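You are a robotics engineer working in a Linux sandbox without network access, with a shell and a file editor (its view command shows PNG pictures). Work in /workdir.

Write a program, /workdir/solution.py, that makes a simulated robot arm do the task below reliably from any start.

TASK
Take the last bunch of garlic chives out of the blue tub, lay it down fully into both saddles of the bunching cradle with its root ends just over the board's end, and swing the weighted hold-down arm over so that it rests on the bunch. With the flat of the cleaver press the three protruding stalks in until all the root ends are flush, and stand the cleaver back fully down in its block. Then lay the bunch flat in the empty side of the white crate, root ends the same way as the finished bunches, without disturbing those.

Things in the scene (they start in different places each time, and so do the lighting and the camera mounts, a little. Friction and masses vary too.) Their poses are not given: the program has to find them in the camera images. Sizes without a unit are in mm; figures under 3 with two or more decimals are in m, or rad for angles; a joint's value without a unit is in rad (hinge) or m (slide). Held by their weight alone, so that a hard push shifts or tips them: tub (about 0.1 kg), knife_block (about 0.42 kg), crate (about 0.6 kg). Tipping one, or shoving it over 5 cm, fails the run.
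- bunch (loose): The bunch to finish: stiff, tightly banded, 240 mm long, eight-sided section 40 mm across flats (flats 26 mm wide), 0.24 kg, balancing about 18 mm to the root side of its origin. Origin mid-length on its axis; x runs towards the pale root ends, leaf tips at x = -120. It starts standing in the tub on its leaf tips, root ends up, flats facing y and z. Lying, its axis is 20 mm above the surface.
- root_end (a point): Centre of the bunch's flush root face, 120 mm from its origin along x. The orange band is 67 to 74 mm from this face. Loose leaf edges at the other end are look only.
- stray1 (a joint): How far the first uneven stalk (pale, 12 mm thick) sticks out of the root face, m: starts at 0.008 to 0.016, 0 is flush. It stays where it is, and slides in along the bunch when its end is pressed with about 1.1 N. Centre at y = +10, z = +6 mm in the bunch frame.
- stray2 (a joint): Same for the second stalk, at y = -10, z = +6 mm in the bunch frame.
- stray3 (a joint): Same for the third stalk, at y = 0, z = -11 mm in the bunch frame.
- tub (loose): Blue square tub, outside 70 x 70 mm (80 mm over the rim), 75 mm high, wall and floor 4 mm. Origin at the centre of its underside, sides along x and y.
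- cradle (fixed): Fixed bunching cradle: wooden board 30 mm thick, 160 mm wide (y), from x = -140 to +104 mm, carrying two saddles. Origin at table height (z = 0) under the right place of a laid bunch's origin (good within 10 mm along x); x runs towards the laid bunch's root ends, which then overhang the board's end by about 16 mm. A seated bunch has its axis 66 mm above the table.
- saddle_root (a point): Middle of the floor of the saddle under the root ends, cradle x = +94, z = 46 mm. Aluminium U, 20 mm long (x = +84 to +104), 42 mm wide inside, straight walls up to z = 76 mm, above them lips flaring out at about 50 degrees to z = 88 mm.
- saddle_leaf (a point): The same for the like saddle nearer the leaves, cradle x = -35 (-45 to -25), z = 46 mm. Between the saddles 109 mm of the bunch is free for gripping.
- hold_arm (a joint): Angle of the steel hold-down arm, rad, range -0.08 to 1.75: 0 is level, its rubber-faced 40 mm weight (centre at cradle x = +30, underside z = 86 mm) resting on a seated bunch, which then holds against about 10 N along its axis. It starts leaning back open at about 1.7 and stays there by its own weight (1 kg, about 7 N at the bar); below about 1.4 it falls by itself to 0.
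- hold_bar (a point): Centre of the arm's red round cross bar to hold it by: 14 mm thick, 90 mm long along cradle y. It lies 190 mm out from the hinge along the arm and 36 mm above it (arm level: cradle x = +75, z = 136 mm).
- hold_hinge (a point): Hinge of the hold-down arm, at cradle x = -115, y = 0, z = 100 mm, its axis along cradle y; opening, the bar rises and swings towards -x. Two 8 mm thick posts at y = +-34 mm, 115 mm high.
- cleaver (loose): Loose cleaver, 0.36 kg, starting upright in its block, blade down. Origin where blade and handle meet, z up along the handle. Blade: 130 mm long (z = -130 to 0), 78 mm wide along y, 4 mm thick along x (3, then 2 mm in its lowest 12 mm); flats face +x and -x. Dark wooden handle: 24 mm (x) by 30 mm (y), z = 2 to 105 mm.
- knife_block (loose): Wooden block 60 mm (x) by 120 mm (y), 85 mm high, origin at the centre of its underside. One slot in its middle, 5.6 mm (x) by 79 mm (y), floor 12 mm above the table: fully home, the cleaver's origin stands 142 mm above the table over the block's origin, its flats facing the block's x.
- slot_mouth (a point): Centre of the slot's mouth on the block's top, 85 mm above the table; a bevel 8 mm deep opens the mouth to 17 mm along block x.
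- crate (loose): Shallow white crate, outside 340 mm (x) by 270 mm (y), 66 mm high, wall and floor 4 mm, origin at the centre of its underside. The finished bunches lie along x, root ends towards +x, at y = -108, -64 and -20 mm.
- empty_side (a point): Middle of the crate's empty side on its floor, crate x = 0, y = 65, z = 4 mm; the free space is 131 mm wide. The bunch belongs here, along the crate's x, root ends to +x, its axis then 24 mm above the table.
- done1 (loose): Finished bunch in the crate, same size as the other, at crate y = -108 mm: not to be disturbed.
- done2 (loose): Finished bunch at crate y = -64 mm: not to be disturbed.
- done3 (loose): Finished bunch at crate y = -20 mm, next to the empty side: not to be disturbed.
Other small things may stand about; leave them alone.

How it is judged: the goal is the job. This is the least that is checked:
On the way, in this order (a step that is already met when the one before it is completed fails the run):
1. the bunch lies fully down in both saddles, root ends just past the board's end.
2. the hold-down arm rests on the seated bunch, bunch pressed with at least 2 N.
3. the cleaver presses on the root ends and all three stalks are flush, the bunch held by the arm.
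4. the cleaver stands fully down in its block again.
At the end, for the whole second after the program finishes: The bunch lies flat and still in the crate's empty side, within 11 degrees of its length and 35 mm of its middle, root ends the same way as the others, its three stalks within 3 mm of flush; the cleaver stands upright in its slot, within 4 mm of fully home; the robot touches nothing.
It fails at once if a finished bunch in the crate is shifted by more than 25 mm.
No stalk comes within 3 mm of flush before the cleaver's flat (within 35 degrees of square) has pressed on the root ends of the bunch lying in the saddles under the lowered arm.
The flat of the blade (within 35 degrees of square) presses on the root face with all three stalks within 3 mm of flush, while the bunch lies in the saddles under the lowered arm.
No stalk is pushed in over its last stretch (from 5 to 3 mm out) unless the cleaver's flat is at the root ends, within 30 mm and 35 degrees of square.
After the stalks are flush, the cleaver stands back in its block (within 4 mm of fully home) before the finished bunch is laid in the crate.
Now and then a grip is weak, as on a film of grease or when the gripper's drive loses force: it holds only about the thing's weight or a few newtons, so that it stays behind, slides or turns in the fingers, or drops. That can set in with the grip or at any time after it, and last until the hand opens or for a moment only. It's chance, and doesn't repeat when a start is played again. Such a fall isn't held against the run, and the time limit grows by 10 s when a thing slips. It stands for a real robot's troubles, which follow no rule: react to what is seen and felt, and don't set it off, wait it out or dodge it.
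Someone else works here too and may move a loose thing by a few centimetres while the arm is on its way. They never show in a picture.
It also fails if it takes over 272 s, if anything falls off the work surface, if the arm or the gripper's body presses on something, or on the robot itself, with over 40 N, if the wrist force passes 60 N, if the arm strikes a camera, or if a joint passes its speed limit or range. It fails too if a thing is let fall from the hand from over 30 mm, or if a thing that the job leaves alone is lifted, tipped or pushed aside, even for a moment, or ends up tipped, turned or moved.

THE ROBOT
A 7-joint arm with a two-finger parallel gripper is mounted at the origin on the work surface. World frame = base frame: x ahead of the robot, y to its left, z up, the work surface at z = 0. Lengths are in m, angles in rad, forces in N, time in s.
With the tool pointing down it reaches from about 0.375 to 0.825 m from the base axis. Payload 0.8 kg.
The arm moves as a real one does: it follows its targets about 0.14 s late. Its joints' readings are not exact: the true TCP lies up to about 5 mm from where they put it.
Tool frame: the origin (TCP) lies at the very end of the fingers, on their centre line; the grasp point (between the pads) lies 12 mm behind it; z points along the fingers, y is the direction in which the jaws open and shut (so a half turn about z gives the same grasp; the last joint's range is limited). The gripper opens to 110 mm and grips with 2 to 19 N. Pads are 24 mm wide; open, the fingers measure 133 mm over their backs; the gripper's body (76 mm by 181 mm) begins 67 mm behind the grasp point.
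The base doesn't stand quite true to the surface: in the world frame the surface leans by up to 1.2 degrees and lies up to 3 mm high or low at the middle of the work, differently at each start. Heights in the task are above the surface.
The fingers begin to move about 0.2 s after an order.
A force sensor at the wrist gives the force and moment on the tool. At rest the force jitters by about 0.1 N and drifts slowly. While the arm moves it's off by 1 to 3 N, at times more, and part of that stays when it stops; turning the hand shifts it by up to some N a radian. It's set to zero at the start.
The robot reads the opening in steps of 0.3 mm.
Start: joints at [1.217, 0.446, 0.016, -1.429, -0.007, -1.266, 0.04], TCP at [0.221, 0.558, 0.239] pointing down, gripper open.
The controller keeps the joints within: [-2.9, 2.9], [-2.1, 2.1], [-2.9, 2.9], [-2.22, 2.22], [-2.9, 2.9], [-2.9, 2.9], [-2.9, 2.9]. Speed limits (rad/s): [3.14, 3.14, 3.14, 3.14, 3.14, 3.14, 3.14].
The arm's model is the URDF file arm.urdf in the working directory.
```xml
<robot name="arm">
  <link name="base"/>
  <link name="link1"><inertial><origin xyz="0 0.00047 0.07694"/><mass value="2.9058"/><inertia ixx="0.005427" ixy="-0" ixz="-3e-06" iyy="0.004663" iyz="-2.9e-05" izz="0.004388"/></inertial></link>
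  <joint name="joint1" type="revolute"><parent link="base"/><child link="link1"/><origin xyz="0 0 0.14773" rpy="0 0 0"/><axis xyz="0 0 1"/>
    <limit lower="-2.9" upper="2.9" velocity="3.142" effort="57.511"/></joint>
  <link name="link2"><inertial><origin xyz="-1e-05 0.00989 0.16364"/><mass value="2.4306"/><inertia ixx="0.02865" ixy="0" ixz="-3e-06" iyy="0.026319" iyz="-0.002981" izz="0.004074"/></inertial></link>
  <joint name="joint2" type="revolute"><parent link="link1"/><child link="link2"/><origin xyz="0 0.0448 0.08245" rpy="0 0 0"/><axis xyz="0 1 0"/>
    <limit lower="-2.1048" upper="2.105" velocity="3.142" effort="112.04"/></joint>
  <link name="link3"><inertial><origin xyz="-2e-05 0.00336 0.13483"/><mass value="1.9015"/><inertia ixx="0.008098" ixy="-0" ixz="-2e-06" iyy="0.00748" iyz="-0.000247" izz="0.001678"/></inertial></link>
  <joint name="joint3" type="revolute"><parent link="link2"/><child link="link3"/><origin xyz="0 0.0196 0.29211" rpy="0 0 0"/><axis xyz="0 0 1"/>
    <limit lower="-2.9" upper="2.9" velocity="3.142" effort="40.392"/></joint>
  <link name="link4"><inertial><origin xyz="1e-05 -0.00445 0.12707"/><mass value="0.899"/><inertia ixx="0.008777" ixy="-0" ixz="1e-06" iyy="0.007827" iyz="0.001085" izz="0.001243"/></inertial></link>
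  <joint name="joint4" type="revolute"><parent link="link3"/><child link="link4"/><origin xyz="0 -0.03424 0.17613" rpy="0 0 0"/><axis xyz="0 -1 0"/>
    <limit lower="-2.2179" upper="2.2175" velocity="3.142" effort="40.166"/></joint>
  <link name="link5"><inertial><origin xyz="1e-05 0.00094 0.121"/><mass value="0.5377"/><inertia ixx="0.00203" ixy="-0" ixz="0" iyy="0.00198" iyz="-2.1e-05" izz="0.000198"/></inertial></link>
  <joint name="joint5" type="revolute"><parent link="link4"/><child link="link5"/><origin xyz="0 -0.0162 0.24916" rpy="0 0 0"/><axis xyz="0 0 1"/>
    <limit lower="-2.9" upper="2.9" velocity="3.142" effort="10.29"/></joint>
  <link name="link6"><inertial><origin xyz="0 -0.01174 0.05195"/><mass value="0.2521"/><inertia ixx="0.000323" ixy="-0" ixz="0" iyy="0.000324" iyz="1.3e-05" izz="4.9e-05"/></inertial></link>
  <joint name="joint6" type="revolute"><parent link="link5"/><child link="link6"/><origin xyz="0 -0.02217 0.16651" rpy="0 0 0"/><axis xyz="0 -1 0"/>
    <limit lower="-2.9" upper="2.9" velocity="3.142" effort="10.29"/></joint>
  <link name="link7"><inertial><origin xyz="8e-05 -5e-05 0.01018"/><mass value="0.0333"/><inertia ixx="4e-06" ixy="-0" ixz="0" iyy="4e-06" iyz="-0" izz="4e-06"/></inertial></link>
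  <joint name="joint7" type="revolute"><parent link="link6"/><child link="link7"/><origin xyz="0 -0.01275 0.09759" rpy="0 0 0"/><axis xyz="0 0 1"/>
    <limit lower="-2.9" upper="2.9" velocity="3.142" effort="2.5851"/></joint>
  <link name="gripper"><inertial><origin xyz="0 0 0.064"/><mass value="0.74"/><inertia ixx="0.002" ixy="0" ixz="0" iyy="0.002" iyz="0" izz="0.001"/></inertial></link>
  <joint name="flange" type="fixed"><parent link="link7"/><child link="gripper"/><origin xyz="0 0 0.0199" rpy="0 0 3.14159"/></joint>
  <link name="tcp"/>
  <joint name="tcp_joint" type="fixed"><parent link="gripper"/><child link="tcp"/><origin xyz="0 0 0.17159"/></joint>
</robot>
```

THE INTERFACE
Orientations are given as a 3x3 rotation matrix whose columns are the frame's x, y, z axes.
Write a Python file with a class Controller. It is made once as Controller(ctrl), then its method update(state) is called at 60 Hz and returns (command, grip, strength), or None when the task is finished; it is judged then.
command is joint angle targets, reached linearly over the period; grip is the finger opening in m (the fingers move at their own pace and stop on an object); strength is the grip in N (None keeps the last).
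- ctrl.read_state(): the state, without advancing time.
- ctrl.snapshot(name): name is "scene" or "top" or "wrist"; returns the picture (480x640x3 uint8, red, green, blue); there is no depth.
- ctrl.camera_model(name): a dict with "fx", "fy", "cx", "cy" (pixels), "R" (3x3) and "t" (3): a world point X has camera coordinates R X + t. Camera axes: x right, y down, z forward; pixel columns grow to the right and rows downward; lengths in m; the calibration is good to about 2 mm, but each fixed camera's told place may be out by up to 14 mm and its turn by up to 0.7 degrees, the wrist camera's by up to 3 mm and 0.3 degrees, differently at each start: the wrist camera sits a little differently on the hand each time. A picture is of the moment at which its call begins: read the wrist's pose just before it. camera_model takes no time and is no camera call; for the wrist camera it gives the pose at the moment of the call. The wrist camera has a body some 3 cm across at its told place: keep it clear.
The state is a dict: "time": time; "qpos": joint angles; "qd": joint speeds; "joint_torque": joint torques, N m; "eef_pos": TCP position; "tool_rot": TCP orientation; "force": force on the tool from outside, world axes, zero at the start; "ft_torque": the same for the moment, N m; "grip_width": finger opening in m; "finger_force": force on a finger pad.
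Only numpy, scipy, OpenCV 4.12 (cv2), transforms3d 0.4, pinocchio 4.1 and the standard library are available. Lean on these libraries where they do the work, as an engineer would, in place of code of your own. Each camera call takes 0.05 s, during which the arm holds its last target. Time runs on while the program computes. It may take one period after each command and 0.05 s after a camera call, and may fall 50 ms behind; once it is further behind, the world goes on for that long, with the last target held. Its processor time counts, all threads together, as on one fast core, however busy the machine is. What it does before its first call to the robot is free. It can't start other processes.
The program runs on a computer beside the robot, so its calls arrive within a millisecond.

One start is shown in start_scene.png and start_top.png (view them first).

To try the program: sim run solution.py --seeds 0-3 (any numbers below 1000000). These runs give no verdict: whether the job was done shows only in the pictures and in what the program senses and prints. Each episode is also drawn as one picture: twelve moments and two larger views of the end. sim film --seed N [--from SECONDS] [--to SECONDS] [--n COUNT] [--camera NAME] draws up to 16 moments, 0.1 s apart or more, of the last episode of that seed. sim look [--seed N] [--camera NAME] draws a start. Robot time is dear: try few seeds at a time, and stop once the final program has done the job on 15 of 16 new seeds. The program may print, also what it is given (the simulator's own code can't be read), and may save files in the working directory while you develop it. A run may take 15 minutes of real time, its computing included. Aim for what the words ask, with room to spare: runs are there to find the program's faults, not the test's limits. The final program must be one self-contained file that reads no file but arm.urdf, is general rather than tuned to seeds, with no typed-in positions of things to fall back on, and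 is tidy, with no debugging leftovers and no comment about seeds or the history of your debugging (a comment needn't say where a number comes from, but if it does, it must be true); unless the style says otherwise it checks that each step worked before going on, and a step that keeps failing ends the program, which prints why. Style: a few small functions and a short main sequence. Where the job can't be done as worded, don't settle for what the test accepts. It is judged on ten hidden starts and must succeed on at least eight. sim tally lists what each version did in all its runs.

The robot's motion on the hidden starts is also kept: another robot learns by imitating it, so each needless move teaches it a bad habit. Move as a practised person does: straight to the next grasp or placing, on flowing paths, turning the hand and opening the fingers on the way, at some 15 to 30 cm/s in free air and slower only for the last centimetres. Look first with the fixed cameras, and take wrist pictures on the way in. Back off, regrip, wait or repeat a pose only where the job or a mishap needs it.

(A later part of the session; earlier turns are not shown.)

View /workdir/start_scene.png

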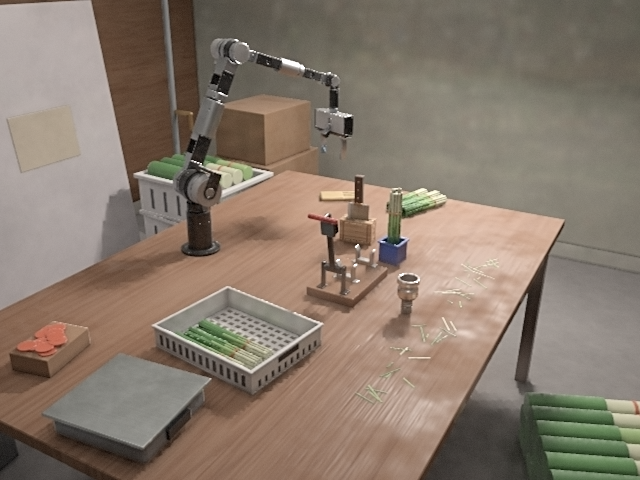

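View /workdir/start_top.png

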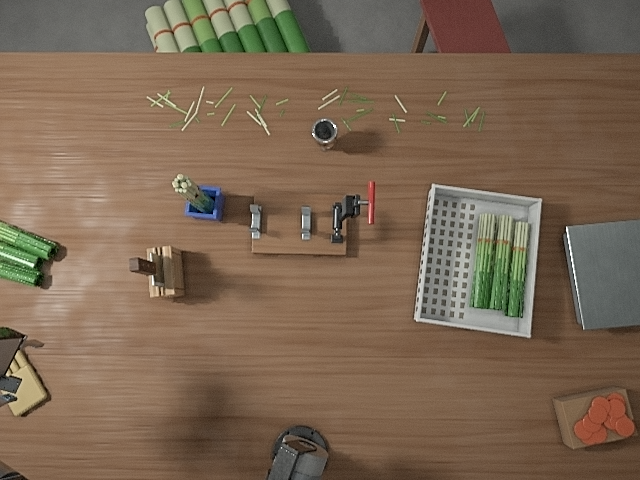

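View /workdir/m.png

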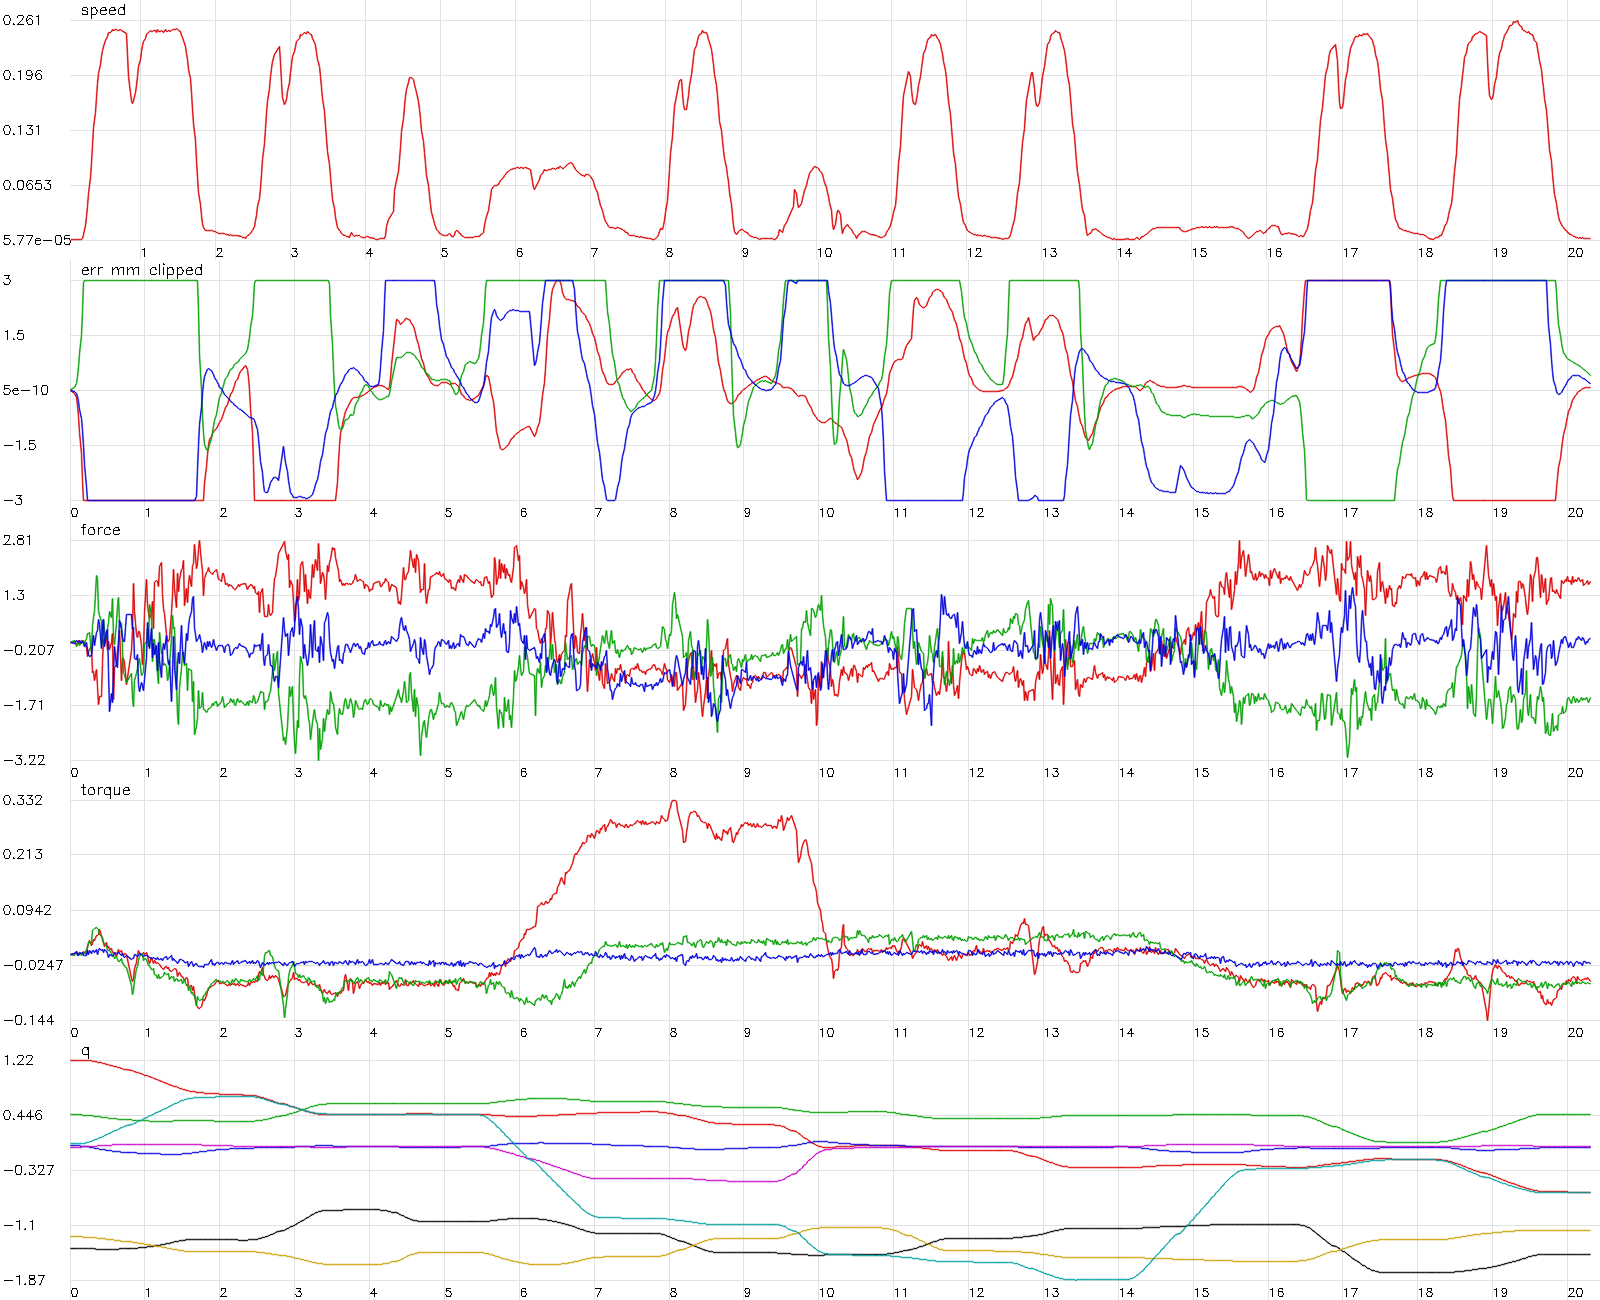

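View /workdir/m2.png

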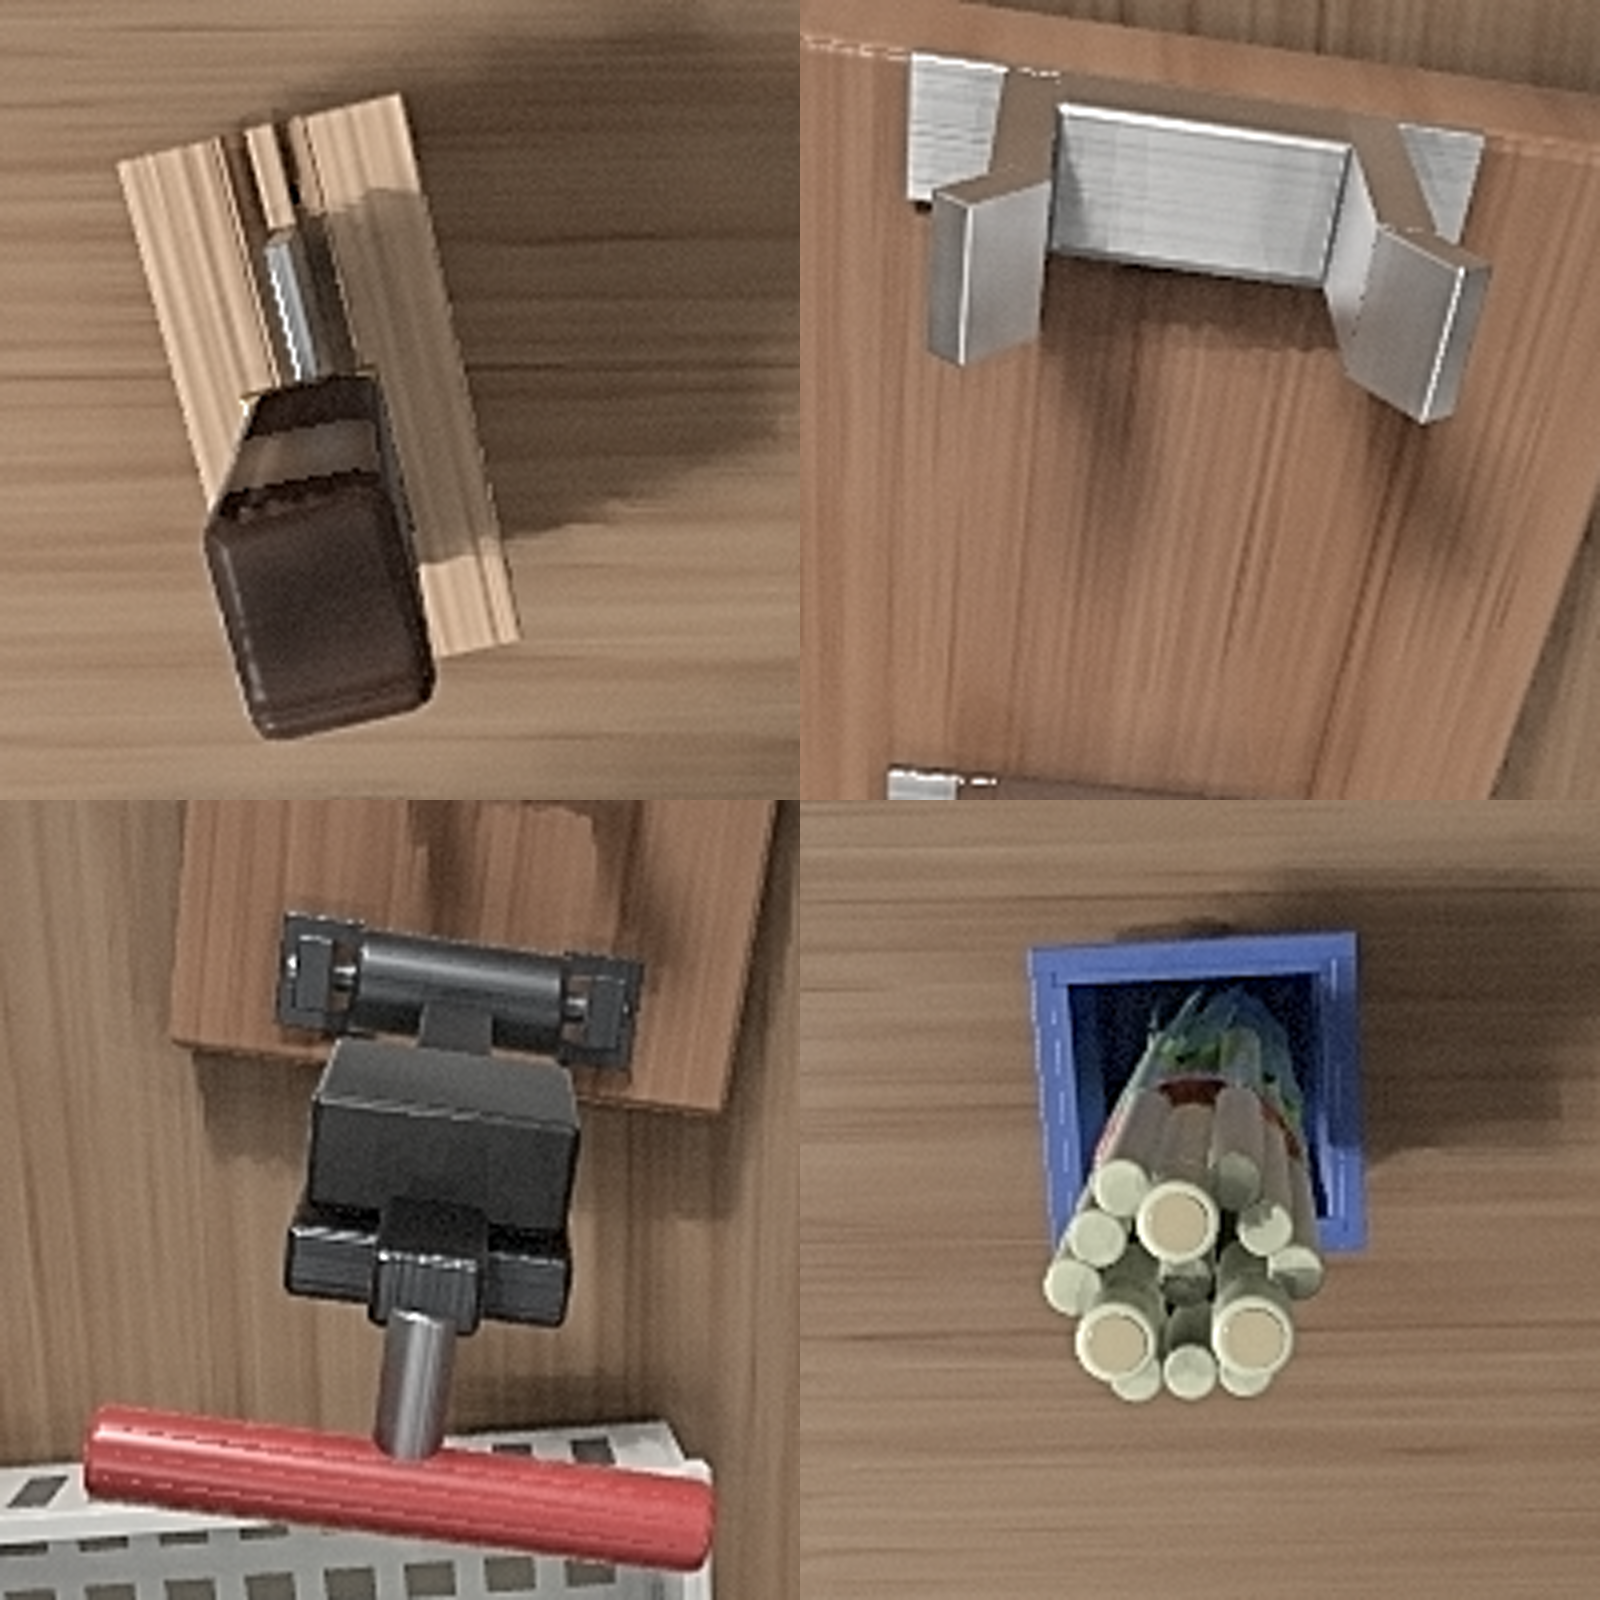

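```bash
cd /workdir; cat > dev/vis.py <<'E'
import numpy as np, cv2, pinocchio as pin
from itertools import product
MM=1e-3
inv=np.linalg.inv
def pose(x=0,y=0,z=0,rx=0,ry=0,rz=0):
    T=np.eye(4); T[:3,:3]=pin.rpy.rpyToMatrix(rx,ry,rz); T[:3,3]=x,y,z; return T
def apply(T,p): return p@T[:3,:3].T+T[:3,3]
def unit(v): return v/(np.linalg.norm(v,axis=-1,keepdims=True)+1e-12)

def box(x,y,z,frame=np.eye(4),round=None,weight=1):
    lo,hi=np.sort(np.array([x,y,z],float).T*MM,axis=0)
    return frame@pose(*(lo+hi)/2),(hi-lo)/2,round,weight

class Shape:
    def __init__(s,*parts,step=5*MM):
        s.into=np.array([inv(p[0]) for p in parts]); s.half=np.array([p[1] for p in parts])
        rows=[]
        for k,(F,half,round,weight) in enumerate(parts):
            for a in range(3) if round is None else [round]:
                b,c=(a+1)%3,(a+2)%3
                n=max(1,int(2*half[a]/step+.5))
                for t,(i,j) in product(((np.arange(n)+.5)/n*2-1)*half[a],product((-1,1),(-1,1) if round is None else (0,))):
                    p=np.zeros(3); p[a]=t
                    if round is None: p[b],p[c]=i*half[b],j*half[c]
                    rows.append([*apply(F,p),*F[:3,a],0 if round is None else i*half[b],k,weight*min(1,2*half[a]/step)])
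        rows=np.array(rows); s.p,s.d,s.r,s.part,s.w=rows[:,:3],rows[:,3:6],rows[:,6],rows[:,7].astype(int),rows[:,8]
    def hides(s,eye,p,grow=-.3*MM):
        e=(s.into@np.r_[eye,1])[:,:3,None]
        ray=s.into[:,:3,:3]@(p-eye).T+1e-12
        h=s.half[:,:,None]+grow
        a,b=(-h-e)/ray,(h-e)/ray
        near,far=np.minimum(a,b).max(1),np.maximum(a,b).min(1)
        return (near<far)&(near<1)&(far>0)
    def outline(s,eye):
        p=s.p+s.r[:,None]*unit(np.cross(s.d,s.p-eye))
        hid=s.hides(eye,p); own=s.r!=0; hid[s.part[own],own]=False
        k=~hid.any(0)&(s.w>0)
        return p[k],s.d[k],s.w[k]

LOG=np.log(np.arange(256,dtype=np.float32)+12)
MIX=np.array([[.33,.34,.33],[2.5,-2.5,0],[.75,.75,-1.5]],np.float32)
class View:
    def __init__(s,img,m,shift=np.eye(4),blockers=()):
        s.img=img; s.f=np.array([m['fx'],m['fy']]); s.c=np.array([m['cx'],m['cy']])
        E=np.eye(4); E[:3,:3]=m['R']; E[:3,3]=m['t']; s.E=E@shift; s.eye=inv(s.E)[:3,3]; s.blockers=blockers
        s.F=cv2.GaussianBlur(cv2.transform(cv2.LUT(img,LOG),MIX),(0,0),.9)
    def project(s,p):
        q=apply(s.E,p); return q[...,:2]/np.maximum(q[...,2:],1e-3)*s.f+s.c
    def lift(s,uv,z):
        ray=np.r_[(np.array(uv)-s.c)/s.f,1]@s.E[:3,:3]; return s.eye+ray*(z-s.eye[2])/ray[2]
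    def edges(s,shape,T):
        p,d,w=shape.outline(apply(inv(T),s.eye))
        P=apply(T,p); uv=s.project(P)
        k=((uv>4)&(uv<(635,462))).all(1)
        for sh,B in s.blockers: k&=~sh.hides(apply(inv(B),s.eye),apply(inv(B),P),2*MM).any(0)
        p,d,w=p[k],d[k],w[k]
        t=s.project(apply(T,p+d*MM))-uv[k]; L=np.linalg.norm(t,axis=1)
        w=w*np.minimum(1,L*apply(s.E@T,p)[:,2]/(s.f[0]*MM)*1.5)
        return p,unit(t)[:,::-1]*(1,-1),w
    def contrast(s,uv,n,offs):
        at=(uv[:,None]+n[:,None]*offs[:,None]).astype(np.float32); n=n[:,None].astype(np.float32)
        t=1.5*n[...,::-1]*np.float32((1,-1))
        g=sum(cv2.remap(s.F,at+k*t+n,None,cv2.INTER_LINEAR,borderMode=1)-cv2.remap(s.F,at+k*t-n,None,cv2.INTER_LINEAR,borderMode=1) for k in (-1,1))
        return np.linalg.norm(g,axis=2)/2
    def edge_maps(s,scale):
        F=s.F if scale==1 else cv2.resize(s.F,None,fx=1/scale,fy=1/scale,interpolation=cv2.INTER_AREA)
        gx,gy=cv2.Sobel(F,-1,1,0,scale=.25),cv2.Sobel(F,-1,0,1,scale=.25)
        one=np.ones((1,3),np.float32)
        xx,xy,yy=(cv2.transform(a*b,one) for a,b in ((gx,gx),(gx,gy),(gy,gy)))
        out=[]
        for a in np.arange(8)*np.pi/8:
            g=cv2.sqrt(np.maximum(0,float(np.cos(2*a))*(xx-yy)+float(2*np.sin(2*a))*xy))
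            out.append(cv2.GaussianBlur(g/(g+.2),(3,3),0))
        return np.array(out)

def step(d): return pin.exp6(np.array(d,float)).homogeneous

def search(v,shape,T,reach,turn,scale,maps=None):
    maps=v.edge_maps(scale) if maps is None else maps
    px=1.5*scale*np.linalg.norm(T[:3,3]+(0,0,.08)-v.eye)/v.f[0]
    g=np.arange(-np.ceil(reach/px),np.ceil(reach/px)+1)*px; grid=np.array(list(product(g,g)),np.float32)
    size=np.percentile(np.linalg.norm(shape.p[:,:2],axis=1),80)
    best=(-1,T)
    for a in np.linspace(-turn,turn,1+2*int(turn*size/px+.5)) if turn*size/px>=.5 else [0]:
        A=T@pose(rz=a); p,n,w=v.edges(shape,A); k=slice(None,None,len(p)//130+1); p,n,w=p[k],n[k],w[k]
        if not len(p): continue
        q=apply(v.E@A,p).astype(np.float32); dq=(grid@(v.E@T)[:3,:2].T).astype(np.float32)
        z=q[:,2]+dq[:,2:]
        u,r=(np.clip(((q[:,i]+dq[:,i:i+1])/z*float(v.f[i])+float(v.c[i]+.5))/scale,0,maps.shape[2-i]-1).astype(np.int32) for i in (0,1))
        o=np.round(np.arctan2(n[:,1],n[:,0])*8/np.pi).astype(np.int32)%8
        sc=maps.ravel().take((o*maps.shape[1]+r)*maps.shape[2]+u)@w.astype(np.float32)/w.sum()
        if sc.max()>best[0]: best=sc.max(),T@pose(*grid[sc.argmax()],rz=a)
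    return best

def refine(v,shape,T,prior,cov,reaches=(5,4,3,2,1.5,1.5)):
    info=inv(cov)
    for it,reach in enumerate(reaches):
        if it in (0,3): p,n,w0=v.edges(shape,T)
        if len(p)<8: return prior,cov,0
        uv=v.project(apply(T,p)); offs=np.linspace(-2*reach,2*reach,25)
        c=v.contrast(uv,n,offs)
        peak=(c[:,1:-1]>=c[:,:-2])&(c[:,1:-1]>c[:,2:])
        sc=(c/(c+.25)*np.exp(-.5*(offs/reach)**2))[:,1:-1]*peak
        k=sc.argmax(1)+1; i=np.arange(len(p)); a,b,e=c[i,k-1],c[i,k],c[i,k+1]
        d=offs[k]+np.clip(.5*(a-e)/np.minimum(a-2*b+e,-1e-9),-1,1)*(offs[1]-offs[0])
        q=apply(v.E@T,p); g=np.c_[n*v.f,-(n*(uv-v.c)).sum(1)]/q[:,2:]@(v.E@T)[:3,:3]
        J=np.c_[g,np.cross(p,g)]; off=pin.log6(inv(prior)@T).vector; x=np.zeros(6)
        for _ in range(3):
            w=w0*sc.max(1)/(1+((d-J@x)/(reach*.5))**2)*.25
            H=J.T@(J*w[:,None])+info; x=np.linalg.solve(H,J.T@(w*d)-info@off)
        T=T@step(x)
    return T,inv(H),(w0*sc.max(1)).sum()/w0.sum()

def mirrored(f): return [p for s in (1,-1) for p in f(s)]
def saddle(x0):
    X=(x0-10,x0+10)
    return [box(X,(-21,21),(30,46)),box(X,(-42,42),(30,33))]+mirrored(lambda s:[box(X,(21*s,27*s),(30,76)),box(X,(0,4*s),(0,15.6),pose(0,21*MM*s,76*MM,rx=-.70*s))])
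CRADLE=Shape(box((-140,104),(-80,80),(0,30),weight=.6),*saddle(94),*saddle(-35),
   *mirrored(lambda s:[box((-124,-106),(30*s,38*s),(30,115)),box((-130,-100),(24*s,44*s),(30,34))]),box((-125,-105),(-25,25),(90,110),round=1))
ARM=Shape(box((0,196),(-7,7),(-5,5)),box((125,165),(-20,20),(-14,20)),box((183,197),(-45,45),(29,43),round=1,weight=2))
TUB_=[box((-35,35),(-35,35),(0,70))]+mirrored(lambda s:[box((31*s,40*s),(-40,40),(70,75)),box((-40,40),(31*s,40*s),(70,75))])
TUB=Shape(*TUB_)
BLOCK_=mirrored(lambda s:[box((8.5*s,30*s),(-60,60),(0,85)),box((-2.8,2.8),(39.5*s,60*s),(0,85))])+[box((-30,30),(-60,60),(0,77),weight=0)]
BLOCK=Shape(*BLOCK_)
cl=lambda F:[box((-2,2),(-39,39),(-130,0),F),box((-12,12),(-15,15),(2,105),F,weight=2)]
CLEAVER=Shape(*cl(np.eye(4))); STAND=Shape(*BLOCK_,*cl(pose(z=.142)))
CRATE=Shape(*mirrored(lambda s:[box((166*s,170*s),(-135,135),(0,66)),box((-170,170),(131*s,135*s),(0,66))]),step=12*MM)
def draw(v,items,z=2,crop=None):
    im=cv2.resize(v.img[:,:,::-1],None,fx=z,fy=z,interpolation=cv2.INTER_CUBIC)
    for sh,T in items:
        p,n,w=v.edges(sh,T)
        for u,m in zip(v.project(apply(T,p)),n):
            c=(u+.5)*z-.5; t=np.array([-m[1],m[0]])*z*1.2
            cv2.line(im,tuple(((c-t)*16).astype(int)),tuple(((c+t)*16).astype(int)),(0,255,255),1,cv2.LINE_AA,4)
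    return im if crop is None else im[crop[1]*z:(crop[1]+crop[3])*z,crop[0]*z:(crop[0]+crop[2])*z]
def show(T): return np.r_[T[:3,3]*1000,np.degrees(pin.rpy.matrixToRpy(T[:3,:3]))].round(1)
E
cat > dev/t1.py <<'E'
import sys; sys.path.insert(0,'dev')
from vis import *; import pickle,time
np.set_printoptions(suppress=True,linewidth=200)
log,pics=pickle.load(open('/workdir/dev/data/e1.pkl','rb'))
cov=np.diag(np.array([.02,.02,.01,.015,.015,.1])**2)
out=[]
for name,sh,T0,idx in [('cradle',CRADLE,pose(.604,-.017,0,rz=1.43),range(6,16)),('stand',STAND,pose(.649,.284,0,rz=1.8),range(2,8)),('tub',TUB,pose(.47,.382),range(1,7)),('crate',CRATE,pose(.482,-.406,rz=.07),range(15,23))]:
  for i in idx:
    t=time.time(); v=View(*pics[i][:2]); t1=time.time()
    s,T=search(v,sh,T0,.04,.15,3); t2=time.time()
    T,c,q=refine(v,sh,T,T,cov); t3=time.time()
    print(name,i,round(s,2),round(q,2),show(T),(np.sqrt(np.diag(c))*[1e3,1e3,1e3,57,57,57]).round(1),np.round([t1-t,t2-t1,t3-t2],3))
    if (name,i) in [('cradle',10),('cradle',12),('stand',6),('tub',4)]: out.append(draw(v,[(sh,T)],3,(170,0,300,400) if name!='tub' else (100,80,300,400)))
cv2.imwrite('m.png',np.hstack(out[:2])); cv2.imwrite('m2.png',np.hstack(out[2:]))
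E
OMP_NUM_THREADS=1 python3 dev/t1.py
```

View /workdir/m.png

View /workdir/m2.png

```text
cradle 6 0.45 0.4 [594.6 -13.2   0.2   0.1  -0.1  82.4] [1.4 0.7 1.8 0.5 0.4 0.3] [0.005 0.019 0.009]
cradle 7 0.4 0.29 [597.6 -15.3   0.6   0.2  -0.1  84.2] [1.5 0.5 1.6 0.4 0.4 0.2] [0.003 0.009 0.016]
cradle 8 0.45 0.43 [596.5 -12.8   5.8   0.5  -0.4  82.4] [1.4 0.4 1.2 0.3 0.3 0.1] [0.003 0.011 0.017]
cradle 9 0.45 0.43 [596.5 -12.7   5.9   0.5  -0.5  82.4] [1.3 0.4 1.1 0.3 0.3 0.1] [0.003 0.01  0.017]
cradle 10 0.48 0.43 [595.2 -14.5   3.1   0.9   0.1  82.3] [0.5 0.3 0.7 0.3 0.3 0.1] [0.002 0.017 0.019]
cradle 11 0.45 0.42 [595.7 -13.7   4.2   0.6  -0.4  82.3] [0.5 0.3 0.6 0.3 0.3 0.1] [0.002 0.017 0.018]
cradle 12 0.52 0.48 [595.6 -13.9   2.3   0.8  -0.3  82.5] [0.3 0.3 0.6 0.3 0.3 0.1] [0.003 0.019 0.017]
cradle 13 0.51 0.48 [595.3 -13.5   2.3   0.9  -0.7  82.5] [0.3 0.3 0.6 0.3 0.3 0.1] [0.003 0.017 0.017]
cradle 14 0.47 0.47 [594.2 -13.5   2.3   0.7  -0.5  82.6] [0.4 0.4 1.1 0.4 0.4 0.1] [0.002 0.011 0.017]
cradle 15 0.47 0.46 [594.  -13.7   3.3   0.7  -0.3  82.6] [0.4 0.5 1.1 0.4 0.4 0.2] [0.003 0.01  0.017]
stand 2 0.44 0.46 [630.8 294.2   2.9   0.   -0.5 103.2] [1.1 0.9 5.4 0.5 0.5 0.8] [0.003 0.006 0.006]
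stand 3 0.45 0.45 [631.5 294.6   4.9  -0.5  -0.1 103.7] [0.7 0.6 5.  0.4 0.3 0.6] [0.003 0.006 0.007]
stand 4 0.48 0.54 [628.7 294.7   4.9   0.2  -1.4 103.2] [0.6 0.8 3.1 0.3 0.2 0.5] [0.002 0.006 0.007]
stand 5 0.51 0.57 [628.4 295.6   1.2   0.1  -1.9 103. ] [0.5 0.9 3.3 0.3 0.2 0.4] [0.003 0.005 0.007]
stand 6 0.47 0.54 [629.1 295.3  -1.5  -0.2  -1.7 103.4] [0.6 0.9 2.5 0.3 0.2 0.5] [0.003 0.008 0.007]
stand 7 0.47 0.54 [629.2 294.3  -0.2  -0.2  -1.9 103.2] [0.5 0.5 1.8 0.2 0.1 0.5] [0.003 0.006 0.01 ]
tub 1 0.56 0.47 [450.4 375.3   7.4   0.3   0.2   2.8] [0.7 0.9 1.5 0.5 0.4 0.4] [0.003 0.007 0.007]
tub 2 0.59 0.57 [447.6 376.7   9.3   0.    0.1   2.7] [0.7 1.1 2.3 0.8 0.5 0.5] [0.003 0.005 0.006]
tub 3 0.61 0.55 [447.2 376.6   9.5   0.    0.2   2.7] [1.1 1.  2.4 0.8 0.7 0.5] [0.003 0.006 0.006]
tub 4 0.62 0.52 [445.1 376.9   7.    0.4   0.1   2.4] [1.6 0.9 2.7 0.6 0.6 0.6] [0.003 0.004 0.007]
tub 5 0.66 0.53 [445.3 376.7   7.3   0.4   0.1   2.5] [1.6 1.  2.6 0.6 0.6 0.6] [0.003 0.005 0.008]
tub 6 0.59 0.55 [445.2 376.6   7.3   0.4   0.1   2.6] [1.3 0.8 1.9 0.5 0.5 0.5] [0.003 0.006 0.008]
crate 15 0.37 0.3 [ 487.6 -400.9   10.4    0.2    0.1    3.8] [1.  1.8 2.9 0.6 0.6 0.5] [0.002 0.009 0.006]
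crate 16 0.54 0.3 [ 497.4 -406.2    1.4   -0.1   -0.5    5.3] [0.7 1.  1.6 0.4 0.5 0.3] [0.003 0.01  0.009]
crate 17 0.56 0.38 [ 485.3 -404.1    4.4    0.5    0.7    4. ] [0.6 0.8 1.3 0.4 0.5 0.3] [0.002 0.009 0.008]
crate 18 0.51 0.36 [ 483.8 -396.5    7.2   -0.7    0.6    4.5] [0.5 0.7 1.5 0.4 0.5 0.2] [0.003 0.009 0.009]
crate 19 0.5 0.29 [ 490.4 -418.1   -3.    -0.1    0.1    4.1] [0.7 0.9 2.2 0.4 0.6 0.2] [0.002 0.009 0.008]
crate 20 0.53 0.4 [ 481.1 -400.     2.5    0.3   -0.2    4.3] [4.  2.9 8.  0.5 0.7 0.4] [0.003 0.007 0.004]
crate 21 0.53 0.42 [ 482.1 -399.5    4.7    0.5   -0.2    4.2] [4.3 1.7 7.5 0.4 0.7 0.2] [0.002 0.01  0.005]
crate 22 0.49 0.31 [ 480.  -401.8    1.7   -0.3    0.2    4.1] [0.8 0.2 0.5 0.4 0.3 0.2] [0.003 0.019 0.006]
```

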